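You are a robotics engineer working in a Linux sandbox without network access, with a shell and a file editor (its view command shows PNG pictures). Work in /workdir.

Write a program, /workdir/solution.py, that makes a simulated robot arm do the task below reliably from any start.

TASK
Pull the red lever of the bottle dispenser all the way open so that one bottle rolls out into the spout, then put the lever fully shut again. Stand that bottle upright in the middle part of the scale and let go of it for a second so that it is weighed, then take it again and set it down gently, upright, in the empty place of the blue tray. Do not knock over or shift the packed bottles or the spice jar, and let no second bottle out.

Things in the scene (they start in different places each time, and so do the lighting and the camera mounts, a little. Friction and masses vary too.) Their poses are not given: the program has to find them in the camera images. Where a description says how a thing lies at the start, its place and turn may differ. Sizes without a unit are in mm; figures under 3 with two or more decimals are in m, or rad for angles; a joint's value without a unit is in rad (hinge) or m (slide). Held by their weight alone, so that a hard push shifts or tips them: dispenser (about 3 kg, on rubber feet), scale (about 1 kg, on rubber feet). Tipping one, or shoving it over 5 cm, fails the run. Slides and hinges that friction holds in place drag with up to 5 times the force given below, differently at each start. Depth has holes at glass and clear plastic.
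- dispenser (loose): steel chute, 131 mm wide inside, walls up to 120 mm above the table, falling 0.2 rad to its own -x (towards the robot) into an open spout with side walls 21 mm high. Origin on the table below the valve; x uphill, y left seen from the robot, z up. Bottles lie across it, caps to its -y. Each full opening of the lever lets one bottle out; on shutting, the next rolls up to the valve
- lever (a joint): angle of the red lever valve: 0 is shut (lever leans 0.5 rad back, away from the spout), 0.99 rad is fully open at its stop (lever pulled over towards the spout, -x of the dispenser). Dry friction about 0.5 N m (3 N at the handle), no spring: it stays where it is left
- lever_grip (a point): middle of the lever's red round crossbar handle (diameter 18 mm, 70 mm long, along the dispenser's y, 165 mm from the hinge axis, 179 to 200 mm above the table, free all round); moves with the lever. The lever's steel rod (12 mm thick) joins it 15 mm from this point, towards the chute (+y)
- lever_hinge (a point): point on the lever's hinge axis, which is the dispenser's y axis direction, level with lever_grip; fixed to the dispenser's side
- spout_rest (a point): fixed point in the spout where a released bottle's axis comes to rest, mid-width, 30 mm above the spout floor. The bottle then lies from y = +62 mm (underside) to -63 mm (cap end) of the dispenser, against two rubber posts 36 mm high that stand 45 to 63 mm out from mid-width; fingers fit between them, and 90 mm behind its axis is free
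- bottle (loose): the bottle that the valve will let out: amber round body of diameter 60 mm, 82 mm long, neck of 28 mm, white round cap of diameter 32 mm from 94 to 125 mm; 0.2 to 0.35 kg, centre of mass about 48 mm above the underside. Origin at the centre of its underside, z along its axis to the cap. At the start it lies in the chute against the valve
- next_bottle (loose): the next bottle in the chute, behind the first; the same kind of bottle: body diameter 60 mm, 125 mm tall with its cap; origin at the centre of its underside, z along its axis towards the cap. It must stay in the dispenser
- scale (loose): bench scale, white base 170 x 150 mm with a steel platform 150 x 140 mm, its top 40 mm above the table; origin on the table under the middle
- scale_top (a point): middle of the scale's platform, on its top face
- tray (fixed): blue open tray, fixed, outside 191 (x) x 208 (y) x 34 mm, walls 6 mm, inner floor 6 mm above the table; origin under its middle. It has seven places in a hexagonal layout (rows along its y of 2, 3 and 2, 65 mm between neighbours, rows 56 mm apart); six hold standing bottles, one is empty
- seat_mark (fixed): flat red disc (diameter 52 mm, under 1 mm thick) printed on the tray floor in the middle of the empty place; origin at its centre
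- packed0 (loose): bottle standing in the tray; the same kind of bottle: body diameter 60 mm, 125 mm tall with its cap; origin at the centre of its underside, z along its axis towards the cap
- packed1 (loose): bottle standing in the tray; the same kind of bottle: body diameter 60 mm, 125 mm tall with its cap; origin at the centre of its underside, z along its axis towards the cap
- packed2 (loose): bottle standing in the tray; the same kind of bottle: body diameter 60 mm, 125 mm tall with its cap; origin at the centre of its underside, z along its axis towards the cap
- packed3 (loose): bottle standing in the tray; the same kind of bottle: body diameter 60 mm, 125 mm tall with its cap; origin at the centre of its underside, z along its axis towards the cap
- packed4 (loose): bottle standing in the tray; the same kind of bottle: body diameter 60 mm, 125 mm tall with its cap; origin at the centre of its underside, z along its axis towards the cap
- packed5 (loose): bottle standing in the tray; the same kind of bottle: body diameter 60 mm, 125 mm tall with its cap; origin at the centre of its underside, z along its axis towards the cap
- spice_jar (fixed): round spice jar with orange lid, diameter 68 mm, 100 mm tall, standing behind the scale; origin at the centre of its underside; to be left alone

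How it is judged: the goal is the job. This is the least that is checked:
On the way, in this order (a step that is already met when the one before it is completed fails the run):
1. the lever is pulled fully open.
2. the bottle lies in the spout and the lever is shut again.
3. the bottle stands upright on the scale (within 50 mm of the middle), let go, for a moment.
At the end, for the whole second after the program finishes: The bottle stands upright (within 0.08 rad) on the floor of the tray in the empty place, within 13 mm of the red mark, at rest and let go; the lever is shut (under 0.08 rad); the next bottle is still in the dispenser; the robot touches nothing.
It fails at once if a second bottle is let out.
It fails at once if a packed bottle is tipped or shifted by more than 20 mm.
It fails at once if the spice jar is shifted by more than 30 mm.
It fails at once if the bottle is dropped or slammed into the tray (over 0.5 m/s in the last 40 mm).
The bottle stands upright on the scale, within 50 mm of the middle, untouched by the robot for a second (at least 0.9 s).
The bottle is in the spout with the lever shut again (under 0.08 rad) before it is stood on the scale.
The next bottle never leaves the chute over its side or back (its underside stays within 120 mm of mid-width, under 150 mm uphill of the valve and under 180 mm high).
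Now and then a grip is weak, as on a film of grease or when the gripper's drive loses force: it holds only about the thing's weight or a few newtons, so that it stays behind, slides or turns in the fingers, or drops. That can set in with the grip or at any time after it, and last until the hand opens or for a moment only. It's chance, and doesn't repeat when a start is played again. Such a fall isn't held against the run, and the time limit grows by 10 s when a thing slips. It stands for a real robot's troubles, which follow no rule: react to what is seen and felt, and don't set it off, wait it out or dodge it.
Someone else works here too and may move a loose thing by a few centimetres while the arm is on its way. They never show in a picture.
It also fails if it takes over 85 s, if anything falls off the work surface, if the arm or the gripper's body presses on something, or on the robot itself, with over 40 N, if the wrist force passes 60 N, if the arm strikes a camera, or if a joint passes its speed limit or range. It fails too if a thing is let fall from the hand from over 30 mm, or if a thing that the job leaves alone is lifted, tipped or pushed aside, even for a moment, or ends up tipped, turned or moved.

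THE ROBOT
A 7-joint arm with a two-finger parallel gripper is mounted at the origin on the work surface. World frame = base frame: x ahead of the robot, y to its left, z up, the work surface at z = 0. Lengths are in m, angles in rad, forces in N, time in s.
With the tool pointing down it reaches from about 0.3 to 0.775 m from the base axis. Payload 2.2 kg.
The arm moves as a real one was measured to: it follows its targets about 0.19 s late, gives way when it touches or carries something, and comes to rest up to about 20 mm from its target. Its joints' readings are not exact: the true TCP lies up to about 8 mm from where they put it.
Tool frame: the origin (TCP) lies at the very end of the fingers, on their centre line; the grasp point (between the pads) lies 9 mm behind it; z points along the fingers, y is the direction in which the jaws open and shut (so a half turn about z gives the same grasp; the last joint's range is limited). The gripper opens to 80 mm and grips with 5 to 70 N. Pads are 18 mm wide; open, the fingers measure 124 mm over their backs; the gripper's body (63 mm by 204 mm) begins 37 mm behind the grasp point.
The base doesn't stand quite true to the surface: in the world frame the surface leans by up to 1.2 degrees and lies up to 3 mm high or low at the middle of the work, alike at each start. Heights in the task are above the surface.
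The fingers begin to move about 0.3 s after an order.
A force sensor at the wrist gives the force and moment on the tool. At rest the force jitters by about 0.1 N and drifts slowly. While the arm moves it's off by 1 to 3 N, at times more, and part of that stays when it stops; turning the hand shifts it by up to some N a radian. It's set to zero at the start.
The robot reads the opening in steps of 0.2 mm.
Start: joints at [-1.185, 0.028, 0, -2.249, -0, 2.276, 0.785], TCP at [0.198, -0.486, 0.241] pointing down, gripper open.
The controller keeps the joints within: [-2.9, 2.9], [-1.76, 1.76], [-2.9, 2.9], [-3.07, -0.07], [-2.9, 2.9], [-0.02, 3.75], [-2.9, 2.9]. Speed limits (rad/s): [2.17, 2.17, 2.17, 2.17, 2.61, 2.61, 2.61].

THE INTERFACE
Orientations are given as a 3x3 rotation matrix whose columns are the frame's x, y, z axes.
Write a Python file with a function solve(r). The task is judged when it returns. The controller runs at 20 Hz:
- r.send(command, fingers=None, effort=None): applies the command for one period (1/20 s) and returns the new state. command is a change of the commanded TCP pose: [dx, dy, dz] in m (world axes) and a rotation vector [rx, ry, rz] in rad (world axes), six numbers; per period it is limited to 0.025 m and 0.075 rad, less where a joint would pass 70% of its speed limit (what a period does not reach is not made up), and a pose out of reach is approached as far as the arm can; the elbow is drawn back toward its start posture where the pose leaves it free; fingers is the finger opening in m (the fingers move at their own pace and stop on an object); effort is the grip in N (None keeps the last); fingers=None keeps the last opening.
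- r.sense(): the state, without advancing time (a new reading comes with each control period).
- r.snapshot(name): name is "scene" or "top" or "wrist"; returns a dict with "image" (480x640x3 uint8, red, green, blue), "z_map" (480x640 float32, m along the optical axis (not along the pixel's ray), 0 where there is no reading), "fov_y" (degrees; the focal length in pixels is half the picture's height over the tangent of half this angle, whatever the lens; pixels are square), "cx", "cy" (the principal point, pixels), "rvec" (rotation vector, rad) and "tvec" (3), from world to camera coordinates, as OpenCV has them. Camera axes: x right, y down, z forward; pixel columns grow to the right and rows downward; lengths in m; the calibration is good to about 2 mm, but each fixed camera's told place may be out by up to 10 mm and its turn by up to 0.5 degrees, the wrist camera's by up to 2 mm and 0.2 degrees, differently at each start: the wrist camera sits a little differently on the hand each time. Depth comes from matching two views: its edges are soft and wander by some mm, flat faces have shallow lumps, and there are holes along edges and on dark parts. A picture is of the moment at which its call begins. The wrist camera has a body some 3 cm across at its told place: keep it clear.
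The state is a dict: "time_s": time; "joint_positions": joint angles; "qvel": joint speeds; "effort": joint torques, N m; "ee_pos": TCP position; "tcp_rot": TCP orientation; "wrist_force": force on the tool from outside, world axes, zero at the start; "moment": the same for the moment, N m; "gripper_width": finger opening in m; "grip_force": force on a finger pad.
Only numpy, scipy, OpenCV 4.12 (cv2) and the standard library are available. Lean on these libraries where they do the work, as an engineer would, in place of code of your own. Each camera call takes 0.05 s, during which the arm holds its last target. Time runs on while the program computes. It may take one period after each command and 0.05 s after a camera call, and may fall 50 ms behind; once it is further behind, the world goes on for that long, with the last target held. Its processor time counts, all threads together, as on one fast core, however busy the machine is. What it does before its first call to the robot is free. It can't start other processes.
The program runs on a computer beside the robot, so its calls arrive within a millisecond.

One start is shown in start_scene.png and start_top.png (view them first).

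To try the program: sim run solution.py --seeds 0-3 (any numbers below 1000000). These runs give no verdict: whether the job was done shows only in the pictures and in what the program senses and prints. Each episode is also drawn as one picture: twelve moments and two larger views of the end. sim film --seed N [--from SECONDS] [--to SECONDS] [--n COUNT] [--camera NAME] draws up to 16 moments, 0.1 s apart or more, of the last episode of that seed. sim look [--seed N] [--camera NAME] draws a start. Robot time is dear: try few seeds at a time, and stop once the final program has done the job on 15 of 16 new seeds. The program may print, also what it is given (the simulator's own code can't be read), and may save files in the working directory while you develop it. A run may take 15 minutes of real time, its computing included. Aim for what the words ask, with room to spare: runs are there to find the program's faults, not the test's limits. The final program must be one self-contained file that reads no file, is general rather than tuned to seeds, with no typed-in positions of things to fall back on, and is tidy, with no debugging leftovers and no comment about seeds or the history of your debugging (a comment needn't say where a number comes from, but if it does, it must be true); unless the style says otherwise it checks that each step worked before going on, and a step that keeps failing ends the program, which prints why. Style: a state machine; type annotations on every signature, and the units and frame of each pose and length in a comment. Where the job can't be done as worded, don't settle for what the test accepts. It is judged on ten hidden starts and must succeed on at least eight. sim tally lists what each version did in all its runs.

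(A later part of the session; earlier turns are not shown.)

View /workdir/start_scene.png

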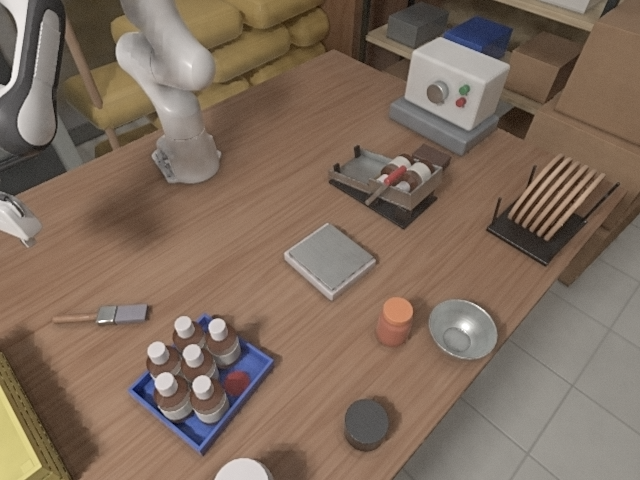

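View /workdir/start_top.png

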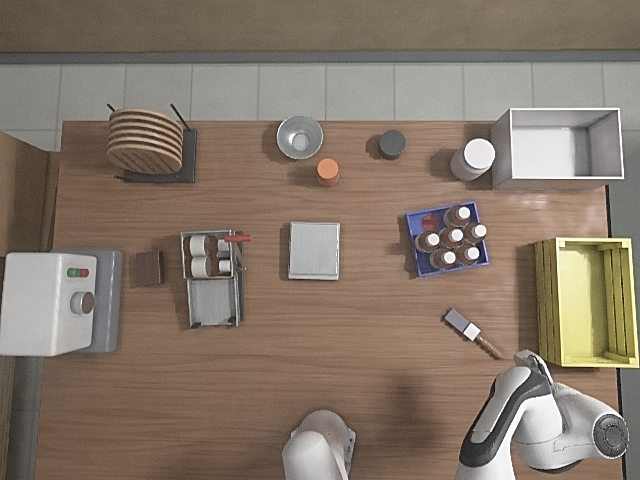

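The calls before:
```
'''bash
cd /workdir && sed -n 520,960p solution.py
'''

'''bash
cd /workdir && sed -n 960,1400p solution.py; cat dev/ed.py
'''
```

```text

def find_handle(view: View) -> Handle | None:
    """The red bar at the height of the lever's handle."""
    for pixels in view.blobs(view.red & view.between(0.155, 0.225), 3e-4):
        z = float(np.percentile(view.height[pixels], 85)) - HANDLE_RADIUS
        outline = view.on_level(pixels, z).astype(np.float32)
        middle, sides, _ = cv2.minAreaRect(outline)
        if 0.045 < max(sides) < 0.09 and min(sides) < 0.03:
            along = np.linalg.eigh(np.cov(outline.T))[1][:, 1]
            return Handle(np.array([*middle, z]), float(np.arctan(-along[0] / along[1])),
                          not view.at_border(*pixels))
    return None


def find_caps(view: View, low: float, high: float) -> Array:
    """Centres (m, table frame) of the whole, level cap tops from `low` to `high` m up."""
    caps = []
    for pixels in view.blobs(view.white & view.between(low - 0.01, high + 0.01), 3e-4):
        heights = view.height[pixels]
        pixel_size = float(np.median(view.depth[pixels])) / view.focal
        top = float(np.median(heights[heights > np.percentile(heights, 80) - 0.004]))
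        flat = heights > top - 0.002 - pixel_size
        rows, cols = pixels[0][flat], pixels[1][flat]
        if flat.sum() < 12 or view.at_border(rows, cols):
            continue
        disc = view.on_level((rows, cols), top)
        radii = 2 * np.sqrt(np.abs(np.linalg.eigvalsh(np.cov(disc.T))))
        if low < top < high and np.all(np.abs(radii - CAP_RADIUS) < 0.0012 + pixel_size):
            hull = cv2.moments(cv2.convexHull((1000 * disc).astype(np.float32)))
            caps.append([hull["m10"] / hull["m00"] / 1000, hull["m01"] / hull["m00"] / 1000, top])
    return np.array(caps).reshape(-1, 3)


def find_packed(view: View) -> Array:
    """Centres (m, table frame) of the cap tops of bottles that stand on the tray's floor."""
    return find_caps(view, TRAY_FLOOR + BOTTLE_LENGTH - 0.011, TRAY_FLOOR + BOTTLE_LENGTH + 0.011)


def find_mark(view: View, near: Array) -> Array | None:
    """Centre (m, table frame) of the red disc on the tray's floor, if it shows whole at `near`."""
    floor = (view.red & view.between(-0.006, 0.02) & view.around(near, 0.04)).astype(np.uint8)
    for pixels in view.blobs(cv2.morphologyEx(floor, cv2.MORPH_CLOSE, np.ones((3, 3), np.uint8)), 1e-3):
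        centre, radius = cv2.minEnclosingCircle(view.on_level(pixels, TRAY_FLOOR).astype(np.float32))
        if abs(radius - MARK_RADIUS) < 0.002:
            return np.array([*centre, TRAY_FLOOR])
    return None


def find_scale(views: list[View], near: Array | None = None) -> Array | None:
    """Middle of the scale's platform (m, table frame); it may be partly hidden."""
    cell, corner, shape = 0.004, np.array([0.2, -0.6]), (175, 300)    # m, m (table frame), cells
    votes = np.zeros(shape, np.float32)
    for view in views:
        points = view.points[view.between(-0.01, SCALE_HEIGHT + 0.006)]
        cells = np.rint((points[:, :2] - corner) / cell).astype(int)
        inside = np.all((cells >= 0) & (cells < shape), axis=1)
        sign = np.where(points[inside, 2] > SCALE_HEIGHT - 0.006, 1.0, -1.0)
        votes += np.bincount(np.ravel_multi_index(cells[inside].T, shape), sign, votes.size).reshape(shape)
    votes = np.sign(votes)
    x, y = cell * np.mgrid[-30:31, -30:31]
    score = np.full(shape, -1.0, np.float32)
    for yaw in np.arange(12) * np.pi / 24:
        reach = np.maximum(np.abs(x * np.cos(yaw) + y * np.sin(yaw)), np.abs(y * np.cos(yaw) - x * np.sin(yaw)))
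        platform, rim = reach < 0.0725, (reach >= 0.0725) & (reach < 0.088)
        kernel = (platform.astype(np.float32) - rim) / (platform | rim).sum()
        score = np.maximum(score, cv2.filter2D(votes, -1, kernel, borderType=cv2.BORDER_CONSTANT))
    places = corner + cell * np.moveaxis(np.indices(shape), 0, -1)
    if near is not None:
        score[np.linalg.norm(places - near[:2], axis=-1) > 0.1] = -1.0
    if score.max() < 0.45:
        return None
    return np.array([*places[score > score.max() - 0.02].mean(axis=0), SCALE_HEIGHT])


def axial(points: Array, bottle: Bottle) -> tuple[Array, Array]:
    """Each point's distance (m) along the bottle's axis from the underside, and from the axis."""
    along = (points - bottle.base) @ bottle.axis
    return along, np.linalg.norm(points - bottle.base - along[:, None] * bottle.axis, axis=1)


def fit_bottle(points: Array, radii: Array | float, guess: Bottle) -> tuple[Bottle, float]:
    """Move `guess` across its axis until the points (m) lie `radii` from it; also the misfit (m)."""
    across = np.linalg.svd(guess.axis[None])[2][1:]

    def moved(x: Array) -> Bottle:
        axis = unit(guess.axis + x[2:] @ across)
        return Bottle(guess.point(LABEL_MIDDLE) + x[:2] @ across - LABEL_MIDDLE * axis, axis)

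    fit = least_squares(lambda x: axial(points, moved(x))[1] - radii, np.zeros(4), loss="soft_l1",
                        f_scale=0.001, x_scale=[0.001, 0.001, 0.03, 0.03], max_nfev=15)
    return moved(fit.x), float(np.percentile(np.abs(fit.fun), 75))


def thinned(points: Array, count: int) -> Array:
    return points[::max(1, len(points) // count)].astype(float)


def find_lying(view: View, near: Array, radius: float, towards: Array | None = None) -> Bottle | None:
    """The bottle that lies within `radius` m of `near` (table frame), found by its label.

    The cap tells which way it points; where the cap is out of the picture, `towards` does.
    The bottles that wait in the chute lie too high to be taken for it.
    """
    smooth = cv2.blur(view.height, (3, 3))
    slope = cv2.morphologyEx(smooth, cv2.MORPH_GRADIENT, np.ones((3, 3), np.uint8))
    white = view.white & view.around(near, radius + 0.09) & view.between(0.025, 0.13)
    gentle = slope < 0.0012 + 3 * view.depth / view.focal
    for pixels in view.blobs(white & gentle, 5e-4):
        label = thinned(view.points[pixels], 300)
        middle, top = label.mean(axis=0), np.percentile(label[:, 2], 95)
        if norm((middle - near)[:2]) > radius or top > 0.108 or np.ptp(label, axis=0).max() > 0.08:
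            continue
        x, y, z = (label - middle).T
        bend = np.linalg.lstsq(np.column_stack([x * x, x * y, y * y, x, y, x ** 0]), z, rcond=None)[0]
        axis = np.r_[np.linalg.eigh([[2 * bend[0], bend[1]], [bend[1], 2 * bend[2]]])[1][:, 1], 0.0]
        centre = np.array([middle[0], middle[1], top - BODY_RADIUS])
        body, misfit = fit_bottle(label, BODY_RADIUS, Bottle(centre - LABEL_MIDDLE * axis, axis))
        ends = np.percentile(axial(label, body)[0], [2, 98])
        width = np.ptp(label @ np.cross(body.axis, UP))
        if misfit > 0.0012 or width < 0.035 or not 0.025 < np.ptp(ends) < 0.046:
            continue
        options = [Bottle(body.point(ends.mean()) - LABEL_MIDDLE * axis, axis)
                   for axis in (body.axis, -body.axis)]
        if towards is not None:
            return max(options, key=lambda option: option.axis @ towards)
        nearby = view.points[white & view.around(middle, 0.09)]
        caps = [nearby[on_cap(nearby, option)] for option in options]
        best = int(len(caps[1]) > len(caps[0]))
        if len(caps[best]) >= 30:
            return fit_both(label, caps[best], options[best])
    return None


def on_cap(points: Array, bottle: Bottle) -> Array:
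    """Which points (m, table frame) lie on the upper side of a lying bottle's cap."""
    along, across = axial(points, bottle)
    return ((along > CAP_START) & (along < BOTTLE_LENGTH - 0.005) & (across < CAP_RADIUS + 0.008)
            & (points[:, 2] > bottle.point(CAP_GRIP)[2] + 0.004))


def fit_both(label: Array, cap: Array, guess: Bottle) -> Bottle:
    """Fit `guess` to points (m) of the label and of the cap's side."""
    label, cap = thinned(label, 200), thinned(cap, 150)
    radii = np.r_[np.full(len(label), BODY_RADIUS), np.full(len(cap), CAP_RADIUS)]
    return fit_bottle(np.vstack([label, cap]), radii, guess)[0]


def track_held(view: View, tool: Pose, opening: float, guess: Bottle) -> Bottle | None:
    """The bottle (tool frame) between jaws `opening` m apart, the TCP at `tool` (m, table frame)."""
    points = tool.inverse().apply(view.points[::3, ::3][(view.valid & (view.depth < 0.24))[::3, ::3]])
    along, across = axial(points, guess)
    off_fingers = (np.abs(points[:, 1]) < opening / 2 - 0.004) | (points[:, 2] > 0.008)
    points = points[off_fingers & (across < 0.042) & (along > -0.005) & (along < BOTTLE_LENGTH + 0.008)]
    # The body grip shows the label, the flipped body grip the cap, the cap grip both.
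    shows_cap, shows_label = guess.axis[0] > -0.5, guess.axis[0] < 0.5
    for band in (0.012, 0.004):
        along, across = axial(points, guess)
        cap = shows_cap & (across < CAP_RADIUS + 0.006) & (along > BODY_GRIP)
        label = shows_label & ~cap & (np.abs(across - BODY_RADIUS) < band) & (along < CAP_START - 0.015)
        if (cap if shows_cap else label).sum() < 60:
            return None
        if shows_cap:
            top = np.percentile(along[cap], 95)
            guess = Bottle(guess.point(top - BOTTLE_LENGTH), guess.axis)
            fit = fit_both(points[label], points[cap & (along < top - 0.003)], guess)
        else:
            fit = fit_bottle(thinned(points[label], 300), BODY_RADIUS, guess)[0]
            ends = np.percentile(axial(points[label], fit)[0], [2, 98])
            fit = Bottle(fit.point(ends.mean() - LABEL_MIDDLE), fit.axis)
        if label.sum() >= 60:
            along, pivot, axis = LABEL_MIDDLE, fit.point(LABEL_MIDDLE), fit.axis
        else:    # the cap alone is too short to give the direction
            along, pivot = BODY_GRIP, guess.point(BODY_GRIP)
            axis = fit.point(CAP_GRIP) - pivot
        axis = unit(axis * [1.0, 0.0, 1.0])    # flat pads keep the axis square to the jaws
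        guess = Bottle(pivot - along * axis, axis)
    return guess


def match_shift(known: Array, seen: Array, limit: float) -> Array | None:
    """Mean level shift (m) from `known` points to the `seen` ones within `limit` m of them."""
    if len(seen) == 0 or len(known) == 0:
        return None
    distances, nearest = cKDTree(known[:, :2]).query(seen[:, :2])
    shifts = (seen - known[nearest])[distances < limit]
    return np.r_[np.median(shifts[:, :2], axis=0), 0.0] if len(shifts) else None


def neighbours(caps: Array, place: Array) -> Array:
    """Those of the caps (m, table frame) that stand next to a place of the tray."""
    return caps[np.linalg.norm((caps - place)[:, :2], axis=1) < 1.3 * TRAY_PITCH]


def empty_place(caps: Array) -> Array | None:
    """Which of the tray's seven places (m, table frame) six caps leave free."""
    if len(caps) != 6:
        return None
    for middle in (*caps, caps.mean(axis=0)):
        spokes = np.linalg.norm((caps - middle)[:, :2], axis=1)
        ring = caps[spokes > TRAY_PITCH / 2]
        if np.all(np.abs(spokes[spokes > TRAY_PITCH / 2] - TRAY_PITCH) < 0.012):
            # A full ring balances about the middle, so a gap lies opposite the imbalance.
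            gap = np.zeros(2) if len(ring) == 6 else -TRAY_PITCH * unit((ring - middle).sum(axis=0)[:2])
            return np.r_[middle[:2] + gap, TRAY_FLOOR]
    return None


def seat_centre(place: Array, caps: Array) -> Array:
    """The point (m, table frame) at `place` that leaves most room to its neighbours among `caps`.

    At the tray's edge that is a little inwards, as the wall is nearer than they are.
    """
    def misfit(point: Array) -> Array:
        gaps = np.linalg.norm(neighbours(caps, place)[:, :2] - point, axis=1) - (TRAY_PITCH - 0.0006)
        return np.r_[gaps, 0.7 * (point - place[:2])]

    return np.r_[least_squares(misfit, place[:2]).x, TRAY_FLOOR]


class Obstacles:
    """Things to keep the hand away from, taken as solid from their tops down."""

    def __init__(self, tops: Array) -> None:
        """`tops` are points (m, table frame) on the things."""
        cells = np.rint(tops / [0.01, 0.01, 0.005]).astype(int)
        columns = np.vstack([cells - [0, 0, down] for down in range(0, 48, 3)])
        columns = columns[columns[:, 2] > 0]
        _, first = np.unique(columns @ [1 << 20, 1 << 10, 1], return_index=True)
        self._tree = cKDTree(columns[first] * [0.01, 0.01, 0.005], balanced_tree=False)

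    def clearance(self, poses: list[Pose], spheres: Array = HAND) -> Array:
        """Gap (m, up to about 0.05) that the spheres leave at each TCP pose (m, table frame)."""
        centres = np.array([pose.apply(spheres[:, :3]) for pose in poses])
        gaps = self._tree.query(centres, distance_upper_bound=0.11)[0] - spheres[:, 3]
        return np.minimum(gaps.min(axis=1), 0.05)


# ================================================================ the job
class State(Enum):
    SURVEY = auto()
    TAKE_LEVER = auto()
    OPEN_LEVER = auto()
    SHUT_LEVER = auto()
    PICK_BODY = auto()
    STAND_ON_SCALE = auto()
    WEIGH = auto()
    PICK_CAP = auto()
    SEAT_IN_TRAY = auto()
    CHECK_TRAY = auto()
    FIND_BOTTLE = auto()
    DONE = auto()


MAX_TRIES = 5      # of any one step
MAX_REGRIPS = 2    # after these, a bottle that has shifted in the fingers is carried as it is


class Job:
    """The state machine. Each step checks its own result and names the next state."""

    def __init__(self, robot: Any) -> None:
        self.arm = Arm(robot)
        self.mount = BASE                  # m, wrist camera in the tool frame
        self.offsets = {"top": np.zeros(3), "scene": np.zeros(3)}   # m, errors of the told places
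        # What has been seen so far, in m in the table frame:
        self.dispenser = Dispenser(np.zeros(3), 0.0)
        self.scale = np.zeros(3)           # middle of the platform
        self.seat = np.zeros(3)            # middle of the empty place, on the tray's floor
        self.packed = np.zeros((0, 3))     # tops of the packed bottles
        self.clutter = np.zeros((0, 3))    # points on everything but dispenser and scale
        self.scale_shape = np.zeros((0, 3))    # points on the scale, level offsets from its middle
        self.bottle = Bottle(np.zeros(3), UP)  # where the bottle was last seen or left
        self.held: Bottle | None = None    # m, tool frame: the bottle while it is in the hand
        self.lever = 0.0                   # rad
        self.dispensed = False
        self.weighed = False
        self.regrips = 0

    def run(self) -> None:
        steps = {State.SURVEY: self.survey, State.TAKE_LEVER: self.take_lever,
                 State.OPEN_LEVER: self.open_lever, State.SHUT_LEVER: self.shut_lever,
                 State.PICK_BODY: self.pick_body, State.STAND_ON_SCALE: self.stand_on_scale,
                 State.WEIGH: self.weigh, State.PICK_CAP: self.pick_cap,
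                 State.SEAT_IN_TRAY: self.seat_in_tray, State.CHECK_TRAY: self.check_tray,
                 State.FIND_BOTTLE: self.find_bottle}
        tries: Counter[State] = Counter()
        state, trouble = State.SURVEY, "the bottle does not stay in the scale's middle"
        while state is not State.DONE:
            tries[state] += 1
            if tries[state] > MAX_TRIES:
                self.say(f"giving up after {MAX_TRIES} tries of {state.name}: {trouble}")
                return
            self.say(state.name)
            try:
                state = steps[state]()
            except StepFailed as why:
                trouble = str(why)
                self.say(f"{state.name} failed: {trouble}")
                self.arm.relax()
                state = self.fallback(state)
        self.say("done")

    def fallback(self, failed: State) -> State:
        """Where to go on after the step `failed`."""
        if failed in (State.TAKE_LEVER, State.OPEN_LEVER, State.SHUT_LEVER):
            return State.TAKE_LEVER
        if failed is State.SURVEY or self.held is not None:
            return failed
        return State.FIND_BOTTLE

    def say(self, text: str) -> None:
        print(f"{self.arm.time:5.1f} s  {text}")

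    # ------------------------------------------------------------ looking
    def look(self) -> View:
        """A wrist picture. Looking down, it also renews the table frame."""
        downward = self.arm.pose.R[2, 2] < -0.75
        view = View(self.arm.snapshot("wrist"), self.arm.table, downward)
        self.arm.table = view.table
        return view

    def overview(self, camera: str) -> View:
        """A picture from a fixed camera, levelled on the surface as that camera sees it."""
        return View(self.arm.snapshot(camera), BASE, True, self.offsets[camera])

    def vantage(self, above: Array, height: float, yaw: float) -> Pose:
        """TCP pose that has the camera look straight down on `above` from `height` (m, table frame)."""
        R = tool_down(yaw)
        R = swing(R @ self.mount.R[:, 2], -UP) @ R
        return Pose(np.array([above[0], above[1], height]) - R @ self.mount.p, R)

    def see_lever(self, view: View) -> bool:
        """Update the lever's angle and the dispenser's place; False if the handle is not seen."""
        handle = find_handle(view)
        if handle is None:
            return False
        middle, yaw = handle.middle, handle.yaw
        if not handle.whole:
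            sideways, yaw = self.dispenser.frame.R[:, 1], self.dispenser.yaw
            slid = (middle - self.dispenser.hinge) @ sideways
            middle = middle - sideways * np.clip(slid, -0.01, 0.01)
        # The handle's height tells the lean even if the dispenser has moved, except near upright.
        lean = np.arccos(min(1.0, (middle[2] - HINGE_HEIGHT) / LEVER_RADIUS))
        by_place = self.dispenser.angle_at(middle)
        self.lever = LEVER_LEAN + lean * np.sign(by_place - LEVER_LEAN) if lean > 0.3 else by_place
        self.dispenser = Dispenser.from_handle(middle, yaw, self.lever)
        return True

    def see_held(self, view: View) -> float:
        """Update the bottle's place in the hand; returns how far (m) its underside slid along the pads."""
        seen = track_held(view, view.camera.times(self.mount.inverse()), self.arm.width, self.held)
        if seen is None:
            return np.inf
        moved, self.held = norm((seen.base - self.held.base)[::2]), seen
        return moved

    def loose_cap(self, view: View, near: Array, radius: float) -> Array | None:
        """Top (m, table frame) of a standing bottle within `radius` of `near`, packed ones apart."""
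        caps = [cap for cap in find_caps(view, 0.115, 0.175) if norm((cap - near)[:2]) < radius
                and np.linalg.norm(self.packed - cap, axis=1).min() > 0.035]
        return min(caps, key=lambda cap: norm((cap - near)[:2]), default=None)

    def see_scale(self, views: list[View]) -> float:
        """Update the scale's place; returns how far (m) it has moved."""
        seen = find_scale(views, self.scale)
        if seen is None:
            return 0.0
        moved, self.scale = norm(seen - self.scale), seen
        return moved

    def obstacles(self, scale: bool = True, bottle: bool = False) -> Obstacles:
        """What the hand must keep clear of, with or without the scale and the loose bottle."""
        things = [self.clutter, self.dispenser.outline()]
        if scale:
            things.append(self.scale_shape + self.scale * LEVEL)
        if bottle:
            things.append(self.bottle.outline())
        return Obstacles(np.vstack(things))

    # ------------------------------------------------------------ moving
    def travel(self, goal: Pose) -> None:
        """Go to `goal` (m, table frame) on the lowest level that clears everything."""
        arm, spheres, speed = self.arm, HAND, 0.45
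        if self.held is not None:
            bottle = [(*self.held.point(along), radius) for along, radius in BOTTLE_SPHERES]
            spheres, speed = np.vstack([HAND, bottle]), 0.3
        obstacles = self.obstacles(bottle=self.dispensed and self.held is None)
        ends = [arm.target, goal]
        end_gaps = obstacles.clearance(ends, spheres)
        levels = max(end.p[2] for end in ends) + 0.035 * np.arange(6)
        routes = [[goal]] + [[end.at_height(level) for end in ends if level > end.p[2]] + [goal]
                             for level in levels]
        best, best_margin = [], -np.inf
        for route in routes:
            path = arm.plan(route, speed)
            # A tight start or goal excuses a small gap only close to itself.
            needed = [min(0.03, *(gap + 0.25 * norm(pose.p - end.p) for gap, end in zip(end_gaps, ends)))
                      for pose in path[::2]]
            margin = np.min(obstacles.clearance(path[::2], spheres) - needed)
            if margin > best_margin + 0.001:
                best, best_margin = path, margin
            if margin > -0.004:
                break
        if best_margin < -0.025:
            raise StepFailed("there is no clear way")
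        arm.follow(best)

    def descend(self, goal: Pose, aim: Callable[[View], Pose | None], gate: float,
                tolerance: float, speed: float, land: bool = False) -> Pose:
        """Go down to `goal` (m, table frame), which `aim` renews from wrist pictures.

        The TCP passes `gate` m above the goal only when the last picture showed the goal and
        the TCP is within `tolerance` m of the vertical through it. With `land` it creeps on
        until it feels the support; otherwise a touch is a failure. Returns the last goal.
        """
        arm = self.arm
        forces, first_touch = [], np.inf    # N; m above the goal
        rate, waited, seen, through = 0.0, 0, False, False
        for count in range(240):
            if count % 5 == 0:
                found = aim(self.look())
                seen, goal = found is not None, found or goal
            step = pose_error(goal, arm.target)
            height, miss = -step[2], norm((goal.p - arm.pose.p)[:2])
            if not through and height < gate + 0.015:
                through, waited = seen and miss < tolerance, waited + 1
                if waited > (50 if seen else 15):
                    raise StepFailed("could not line up" if seen else "lost sight of the goal")
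            elif through and miss > tolerance + 0.008:
                raise StepFailed("the goal has moved")
            if not through:
                wanted = np.clip(4 * (height - gate), -speed, speed)
            elif land:
                wanted = np.clip(4 * (height - 0.003), 0.02, speed)
            else:
                wanted = min(speed, 0.012 + 5 * height, height / PERIOD)
            rate = min(wanted, rate + 0.025)
            step[2] = 0.0
            step /= max(1.0, norm(step[:2]) / 0.005, norm(step[3:]) / 0.02)
            arm.tick(displaced(arm.target, step).shifted(-rate * PERIOD * UP))
            forces.append(arm.force[2])
```

```text
            forces.append(arm.force[2])
            if len(forces) > 6 and min(forces[-2:]) > np.median(forces[-24:-3]) + (3.5 if land else 6.0):
                arm.relax()
                if not land:
                    raise StepFailed("the hand touched something on the way down")
                above = arm.pose.p[2] - goal.p[2]
                if above < 0.008 or abs(above - first_touch) < 0.004:
                    arm.tick(arm.target.shifted(-0.001 * UP), feedback=False)
                    return goal
                # An early touch may be the sensor's error: it counts only if it is felt twice.
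                forces, rate, first_touch = [], 0.0, above
                self.rise(0.018)
            if land and height < -0.025:
                break
            if through and not land and height < 0.001 and arm.pose.p[2] - goal.p[2] < 0.003:
                return goal
        raise StepFailed("the way down did not end where it should")

    def rise(self, distance: float, speed: float = 0.15) -> None:
        """Go straight up by `distance` m."""
        self.arm.move(self.arm.target.shifted(distance * UP), speed=speed)

    def grasp(self, radius: float, lift: Array) -> None:
        """Close on the bottle where it has `radius` m, move by `lift` (m, table axes), check the hold.

        A bottle that is not held firmly is put back while it is still low.
        """
        arm, opening = self.arm, self.arm.width
        arm.set_jaws(0.0)
        if abs(arm.width - 2 * radius) > 0.004 or not arm.grips_firmly:
            arm.set_jaws(opening, feedback=False)
            raise StepFailed("the jaws did not close firmly on the bottle")
        grip = arm.pose
        self.held, arm.watch = self.bottle.mapped(grip.inverse()), self.watch_grip
        arm.move(arm.target.shifted(lift), speed=0.13)
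        arm.wait(0.15)
        moved = self.see_held(self.look())
        self.say(f"moved {moved:.4f} {self.held}")
        if (moved > 0.008 or not arm.grips_firmly) and self.regrips < MAX_REGRIPS:
            self.regrips += 1
            self.descend(grip, lambda view: grip, gate=0.0, tolerance=0.02, speed=0.06, land=True)
            self.release(opening)
            raise StepFailed("the bottle was slipping in the fingers, and has been put back")

    def watch_grip(self) -> None:
        if self.arm.width < CAP_RADIUS:
            self.bottle = self.held.mapped(self.arm.pose)
            self.held, self.arm.watch = None, None
            raise StepFailed("the bottle slipped out of the fingers")

    def release(self, width: float) -> None:
        """Let go of the bottle that stands on its support, opening the jaws to `width` m."""
        self.bottle = self.held.mapped(self.arm.pose)
        self.held, self.arm.watch = None, None
        self.arm.set_jaws(width, feedback=False)

    # ------------------------------------------------------------ survey
    def survey(self) -> State:
        """Find everything from above, then measure the tray from close by."""
        arm = self.arm
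        self.mount = arm.pose.inverse().times(View(arm.snapshot("wrist"), arm.table, False).camera)
        self.offsets = {camera: np.zeros(3) for camera in self.offsets}
        start, top, scene = arm.pose.p, self.overview("top"), self.overview("scene")
        arm.table = top.table
        lever, scale = find_handle(top) or find_handle(scene), find_scale([top])
        rough = {"top": find_packed(top), "scene": find_packed(scene)}
        tray = max(rough.values(), key=len)
        if lever is None or scale is None or len(tray) < 3:
            arm.move(arm.target.at_height(0.32))
            raise StepFailed("the lever, the scale or the tray is not to be seen")
        arm.move(self.vantage(tray.mean(axis=0), 0.43, 0.0))
        arm.wait(0.25)
        view = self.look()
        close = find_packed(view)
        for camera, caps in rough.items():
            shift = match_shift(caps, close, 0.03)
            self.offsets[camera] = np.zeros(3) if shift is None else shift
        shift = self.offsets["top"]
        unseen = [cap for cap in rough["top"] + shift if np.all(np.linalg.norm(close - cap, axis=1) > 0.03)]
        self.packed = np.vstack([close, *unseen])
        place = empty_place(self.packed)
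        if place is None or len(close) < 4:
            arm.move(Pose(start, arm.target.R).at_height(0.32))
            raise StepFailed("the tray is not seen to have one empty place")
        mark = find_mark(view, place)
        self.seat = seat_centre(place if mark is None else mark, self.packed)
        self.say(f"place {place} mark {mark} seat {self.seat} {np.linalg.norm((neighbours(self.packed, place) - self.seat)[:, :2], axis=1)}")
        self.scale = scale + shift
        self.dispenser = Dispenser.from_handle(lever.middle + shift, lever.yaw, 0.0)
        self.map_clutter(top.points[::2, ::2][top.between(0.02, 0.23)[::2, ::2]] + shift, start)
        return State.TAKE_LEVER

    def map_clutter(self, points: Array, start: Array) -> None:
        """Sort raised points (m, table frame), seen with the TCP at `start`, into obstacles."""
        modelled = np.vstack([self.dispenser.outline(), self.packed])[:, :2]
        robot = np.linspace(0.0, 1.0, 12)[:, None] * start[:2]
        distance = np.linalg.norm((points - self.scale)[:, :2], axis=1)
        keep = ((distance < 0.55) & (cKDTree(robot).query(points[:, :2])[0] > 0.15)
                & np.isinf(cKDTree(modelled).query(points[:, :2], distance_upper_bound=0.028)[0]))
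        on_scale = (distance < 0.12) & (points[:, 2] < SCALE_HEIGHT + 0.008)
        # Glass gives no depth, so the packed bottles are drawn in from their caps.
        self.clutter = np.vstack([points[keep & ~on_scale], *(upright(cap).outline() for cap in self.packed)])
        self.scale_shape = points[on_scale] - self.scale * LEVEL

    # ------------------------------------------------------------ lever
    def lever_pose(self, angle: float, depth: float = 0.016) -> Pose:
        """TCP pose (m, table frame) astride the handle, clear of its rod, `depth` m past its middle."""
        dispenser = self.dispenser
        return Pose(dispenser.handle(angle) + dispenser.frame.R @ [0.0, -0.010, -depth],
                    tool_down(dispenser.yaw + np.pi / 2))

    def take_lever(self) -> State:
        """Put the fingers round the handle, leaving it free to turn between them."""
        arm = self.arm
        arm.order_jaws(0.06)
        if arm.pose.p[2] < 0.23:
            arm.set_jaws(0.06, feedback=False)
            self.rise(0.27 - arm.pose.p[2])
        self.travel(self.lever_pose(self.lever).shifted(0.09 * UP))
        arm.wait(0.1)
        if not self.see_lever(self.look()):
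            self.rise(0.1, speed=0.3)
            self.see_lever(self.look())
        self.descend(self.lever_pose(self.lever),
                     lambda view: self.lever_pose(self.lever) if self.see_lever(view) else None,
                     gate=0.04, tolerance=0.005, speed=0.11)
        arm.set_jaws(2 * HANDLE_RADIUS + 0.005)
        if not self.see_lever(self.look()) or norm(self.lever_pose(self.lever).p - arm.pose.p) > 0.01:
            raise StepFailed("the handle is not between the fingers")
        return State.SHUT_LEVER if self.dispensed else State.OPEN_LEVER

    def swing_lever(self, end: float) -> None:
        """Push the handle along its arc until the lever is felt to meet its stop at `end` rad."""
        arm, dispenser = self.arm, self.dispenser
        sense = 1.0 if end > LEVER_LEAN else -1.0
        against = sense * heading(dispenser.yaw)    # the way the handle pushes back
        rest, start = arm.force @ against, self.lever
        angle, rate, drags = dispenser.angle_at(arm.target.p), 0.0, [0.0]
        for _ in range(160):
            self.lever = dispenser.angle_at(arm.pose.p + (arm.width / 2 - HANDLE_RADIUS) * against)
            left, load = sense * (end - self.lever), arm.force @ against - rest
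            if left > 0.05:
                drags.append(load)
            elif load > max(max(drags[-4:]), 3.0) + 3.0 or left < -0.04:
                break
            if load > 30.0:
                raise StepFailed("the lever is jammed")
            rate = min(rate + 0.08, np.clip(2.4 * (left - 0.03), 0.12, 0.55))
            angle += sense * rate * PERIOD
            # The turning handle rolls along the pad towards the fingertip.
            ahead = self.lever + sense * rate * 0.19
            depth = 0.016 - 0.8 * HANDLE_RADIUS * abs(ahead - start)
            arm.tick(self.lever_pose(angle).at_height(self.lever_pose(ahead, depth).p[2]), give=True)
        else:
            raise StepFailed("the lever did not reach its stop")
        arm.relax()
        arm.tick(arm.target.shifted(0.002 * against), feedback=False)
        arm.wait(0.15, feedback=False)

    def open_lever(self) -> State:
        """Pull the lever to its stop and see the bottle arrive in the spout."""
        self.swing_lever(LEVER_TRAVEL)
        spout = self.dispenser.spout_bottle()
        for _ in range(8):
            view = self.look()
            if not self.see_lever(view) or self.lever < LEVER_TRAVEL - 0.05:
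                raise StepFailed(f"the lever is not seen fully open ({self.lever:.2f} rad)")
            near = view.points[view.white & view.around(spout.point(CAP_GRIP), 0.04)]
            if on_cap(near, spout).sum() > 300:
                self.dispensed = True
                self.arm.move(self.lever_pose(self.lever).shifted(-0.001 * heading(self.dispenser.yaw)), speed=0.05)
                return State.SHUT_LEVER
            self.arm.wait(0.25, feedback=False)
        raise StepFailed("no bottle has rolled into the spout")

    def shut_lever(self) -> State:
        """Push the lever back to its stop, let go, and see that it is shut."""
        arm = self.arm
        self.swing_lever(0.0)
        arm.order_jaws(JAWS_OPEN)
        arm.wait(0.45, feedback=False)
        self.rise(0.06)
        if not self.see_lever(self.look()) or self.lever > 0.04:
            raise StepFailed(f"the lever is not seen shut ({self.lever:.2f} rad)")
        self.bottle = self.dispenser.spout_bottle()
        return State.PICK_BODY

    # ------------------------------------------------------------ bottle
    def in_spout(self) -> bool:
        middle = BOTTLE_LENGTH / 2
        return norm(self.bottle.point(middle) - self.dispenser.spout_bottle().point(middle)) < 0.04

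    def choose_body_grip(self) -> tuple[Array, bool]:
        """The side (table axes) from which to take the lying bottle, and whether to flip the hand."""
        bottle = self.bottle
        if self.in_spout():
            # Leaning downhill keeps the gripper's body off the valve.
            side = UP - 0.12 * heading(self.dispenser.yaw)
            for flipped in (False, True):
                if self.arm.can_reach(body_grip(bottle, side, flipped)):
                    return side, flipped
        options = [(UP + roll * np.cross(bottle.axis, UP), flipped)
                   for flipped in (False, True) for roll in (0.0, 0.2, -0.2, 0.4, -0.4)]
        poses = [body_grip(bottle, *option) for option in options]
        gaps = self.obstacles().clearance(poses)
        for index in np.argsort(0.0005 * np.arange(len(options)) - np.minimum(gaps, 0.012)):
            ends = (poses[index], poses[index].shifted(0.11 * UP))
            if gaps[index] > -0.006 and all(self.arm.can_reach(pose) for pose in ends):
                return options[index]
        raise StepFailed("the bottle lies where the hand cannot take it")

    def pick_body(self) -> State:
        """Take the lying bottle round its body."""
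        side, flipped = self.choose_body_grip()
        in_spout = self.in_spout()

        def aim(view: View) -> Pose | None:
            seen = find_lying(view, self.bottle.point(LABEL_MIDDLE), 0.07, self.bottle.axis)
            self.bottle = seen or self.bottle
            return seen and body_grip(seen, side, flipped)

        self.arm.order_jaws(JAWS_OPEN)
        grip = body_grip(self.bottle, side, flipped)
        self.travel(grip.shifted(0.11 * UP))
        self.descend(grip, aim, gate=0.045, tolerance=0.004, speed=0.10)
        if in_spout:    # the dispenser is where its spout is, should it have been moved
            shift = self.bottle.point(BODY_GRIP) - self.dispenser.spout_bottle().point(BODY_GRIP)
            self.dispenser = Dispenser(self.dispenser.hinge + shift * LEVEL, self.dispenser.yaw)
        # Lifting a little towards the cap keeps the underside from dragging on the spout's wall.
        self.grasp(BODY_RADIUS, 0.07 * UP + 0.012 * self.bottle.axis)
        return State.STAND_ON_SCALE

    def choose_stand(self) -> tuple[Array, float]:
        """Offset from the scale's middle (m, table axes) and yaw (rad) that give the hand most room."""
        turns = {yaw: self.arm.joint_travel(standing_pose(self.held, self.scale, yaw))
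                 for yaw in np.radians(np.arange(-180, 180, 15))}
        offsets = [np.zeros(3)] + [0.02 * heading(yaw) for yaw in np.arange(8) * np.pi / 4]
        options = [(offset, yaw) for yaw in turns if np.isfinite(turns[yaw]) for offset in offsets]
        poses = [standing_pose(self.held, self.scale + offset, yaw) for offset, yaw in options]
        if not options:
            raise StepFailed("the scale is out of reach")
        obstacles = self.obstacles(scale=False)
        gaps = np.minimum(obstacles.clearance(poses), obstacles.clearance([backed_off(pose) for pose in poses]))
        costs = [0.4 * norm(offset) + 0.003 * turns[yaw] for offset, yaw in options] - np.minimum(gaps, 0.035)
        for index in np.argsort(costs):
            if gaps[index] > 0.003 and self.arm.can_reach(poses[index].shifted(0.12 * UP)):
                return options[index]
        raise StepFailed("there is no room for the hand at the scale")

    def stand_on_scale(self) -> State:
        """Turn the bottle upright, set it on the scale, let go and back away."""
        arm = self.arm
        self.see_scale([self.overview("top"), self.overview("scene")])
        offset, yaw = self.choose_stand()
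        spot = self.scale + offset
        self.travel(standing_pose(self.held, spot, yaw).shifted(0.055 * UP))
        if self.see_scale([self.overview("top"), self.overview("scene")]) > 0.012:
            raise StepFailed("the scale has been moved")

        def aim(view: View) -> Pose:
            if arm.pose.apply(self.held.base)[2] > SCALE_HEIGHT + 0.015:
                self.see_held(view)
            return standing_pose(self.held, spot, yaw)

        goal = self.descend(standing_pose(self.held, spot, yaw), aim,
                            gate=0.015, tolerance=0.008, speed=0.07, land=True)
        self.say(f"landed {1000 * (arm.pose.p - goal.p)}")
        self.release(JAWS_OPEN)
        clear = backed_off(arm.target)
        arm.move(clear, clear.shifted(0.07 * UP), speed=0.15)
        return State.WEIGH

    def choose_cap_yaw(self, top: Array) -> float:
        """Yaw (rad) in which to take the cap at `top` (m, table frame): clear, and ready for the tray."""
        yaws = self.tray_yaw() + np.radians([0, 20, -20, 40, -40, 60, -60, 80, -80, 100, -100])
        poses = [cap_grip(top, yaw) for yaw in yaws]
        gaps = self.obstacles().clearance(poses, HAND[FINGER_SPHERES:])
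        for index in np.argsort(0.0003 * np.arange(len(yaws)) - np.minimum(gaps, 0.015)):
            if gaps[index] > 0.0 and self.arm.can_reach(poses[index]):
                return float(yaws[index])
        raise StepFailed("the bottle stands where the hand cannot take it")

    def tray_yaw(self) -> float:
        """Yaw (rad) at the tray: the camera over a neighbour, with most others in its picture."""
        ways = [unit((cap - self.seat)[:2]) for cap in neighbours(self.packed, self.seat)]
        ways.sort(key=lambda way: -sum(way @ other > 0.3 for other in ways) - 0.3 * way[1])
        for way in ways:
            yaw = float(np.arctan2(way[1], way[0]))
            if self.arm.can_reach(cap_grip(self.seat + BOTTLE_LENGTH * UP, yaw)):
                return yaw
        raise StepFailed("the empty place is out of reach")

    def weigh(self) -> State:
        """Leave the bottle alone for over a second and see that it stands in the scale's middle."""
        arm, since = self.arm, self.arm.time
        top = self.bottle.point(BOTTLE_LENGTH)
        arm.order_jaws(0.06)
        self.travel(cap_grip(top, self.choose_cap_yaw(top)).shifted(0.11 * UP))
        arm.wait(max(0.1, since + 1.2 - arm.time))
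        view = self.look()
        self.see_scale([view])
        top = self.loose_cap(view, top, 0.1)
        if top is None or abs(top[2] - SCALE_HEIGHT - BOTTLE_LENGTH) > 0.006:
            raise StepFailed("the bottle does not stand on the scale")
        self.bottle = upright(top)
        off_middle = norm((top - self.scale)[:2])
        self.weighed = self.weighed or off_middle < 0.04
        self.say(f"the bottle stands {1000 * off_middle:.0f} mm from the scale's middle")
        return State.PICK_CAP

    def pick_cap(self) -> State:
        """Take the standing bottle by its cap."""
        arm, top = self.arm, self.bottle.point(BOTTLE_LENGTH)
        yaw = self.choose_cap_yaw(top)

        def aim(view: View) -> Pose | None:
            seen = self.loose_cap(view, self.bottle.base, 0.07)
            if seen is None:
                return None
            self.bottle = upright(seen)
            return cap_grip(seen, yaw)

        arm.order_jaws(0.052)
        hover = cap_grip(top, yaw).shifted(0.11 * UP)
        if norm(pose_error(hover, arm.target)) > 0.04:
            self.travel(hover)
        self.descend(cap_grip(top, yaw), aim, gate=0.035, tolerance=0.003, speed=0.10)
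        in_tray = len(neighbours(self.packed, self.bottle.base)) > 0
        self.grasp(CAP_RADIUS, 0.03 * UP)
        if in_tray:
            self.rise(0.11, speed=0.08)
        return State.SEAT_IN_TRAY if self.weighed else State.STAND_ON_SCALE

    def seat_in_tray(self) -> State:
        """Lower the bottle between its neighbours, steering by their caps, and let go."""
        arm, yaw = self.arm, self.tray_yaw()

        def aim(view: View) -> Pose | None:
            underside = arm.pose.apply(self.held.base)[2]
            if underside > 0.1:    # lower down the neighbours crowd the view of the label
                self.see_held(view)
            shift = match_shift(self.packed, find_packed(view), 0.02) if underside > 0.025 else None
            return None if shift is None else standing_pose(self.held, self.seat + shift, yaw)

        seated = standing_pose(self.held, self.seat, yaw)
        self.travel(seated.shifted((BOTTLE_LENGTH + 0.035) * UP))
        seated = self.descend(seated, aim, gate=0.095, tolerance=0.0018, speed=0.065, land=True)
        self.say(f"landed {1000 * (arm.pose.p - seated.p)}")
        if arm.pose.p[2] - seated.p[2] > 0.008:
            self.see_held(self.look())
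            short = arm.pose.apply(self.held.base)[2] - TRAY_FLOOR
            if short > 0.008:
                self.rise(BOTTLE_LENGTH + 0.035 - short, speed=0.08)
                raise StepFailed(f"the bottle caught on something {1000 * short:.0f} mm above the floor")
        self.release(0.048)
        self.rise(0.04, speed=0.1)
        return State.CHECK_TRAY

    def check_tray(self) -> State:
        """See that the bottle stands in its place, and how far the packed ones have moved."""
        arm = self.arm
        arm.move(arm.target.at_height(0.3), speed=0.3)
        arm.wait(0.25)
        view = self.look()
        caps = find_packed(view)
        shift, top = match_shift(self.packed, caps, 0.02), self.loose_cap(view, self.seat, 0.03)
        if shift is None or top is None:
            raise StepFailed("the bottle is not seen in its place")
        error = top - shift - self.seat - BOTTLE_LENGTH * UP
        if norm(error[:2]) > 0.008 or abs(error[2]) > 0.003:
            raise StepFailed("the bottle does not stand squarely in its place")
        moves = cKDTree(self.packed[:, :2]).query((caps - shift)[:, :2])[0]
        self.say(f"the bottle stands {1000 * norm(error[:2]):.1f} mm from its place's middle; the packed "
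                 f"bottles in view have moved by up to {1000 * moves[moves < 0.035].max():.1f} mm")
        return State.DONE

    def find_bottle(self) -> State:
        """After a slip or a miss, look for the bottle and go on from how it is found."""
        arm, last = self.arm, self.bottle.point(LABEL_MIDDLE)
        arm.order_jaws(max(arm.width, 0.048))
        self.rise(max(0.03, 0.2 - arm.pose.p[2]), speed=0.2)
        arm.order_jaws(JAWS_OPEN)
        places = sorted([self.dispenser.spout_bottle().base, self.scale, self.seat],
                        key=lambda place: norm((place - last)[:2]))
        for place in [last] + places:
            reach = np.clip(norm(place[:2]), 0.45, 0.6)
            bearing = np.arctan2(place[1], place[0])
            self.travel(self.vantage(reach * heading(bearing), 0.48, bearing))
            arm.wait(0.2)
            view = self.look()
            self.see_scale([view])
            self.see_lever(view)
            top, lying = self.loose_cap(view, place, 0.5), find_lying(view, place, 0.5)
            if top is not None:
                self.bottle = upright(top)
                error = self.bottle.base - self.seat
                if self.weighed and norm(error[:2]) < 0.008 and abs(error[2]) < 0.003:
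                    return State.CHECK_TRAY
                on_scale = abs(self.bottle.base[2] - SCALE_HEIGHT) < 0.006
                return State.WEIGH if on_scale and not self.weighed else State.PICK_CAP
            if lying is not None:
                self.bottle = lying
                return State.PICK_BODY
        raise StepFailed("the bottle is nowhere to be seen")


def solve(r: Any) -> None:
    Job(r).run()
s=open('/workdir/solution.py').read()
def rep(a,b):
    global s
    assert s.count(a)==1,(a,s.count(a)); s=s.replace(a,b)
def swap(a,b,new):
    global s
    s=s[:s.index(a)]+new+(s[s.index(b):] if b else '')
def save(): open('/workdir/solution.py','w').write(s)
```

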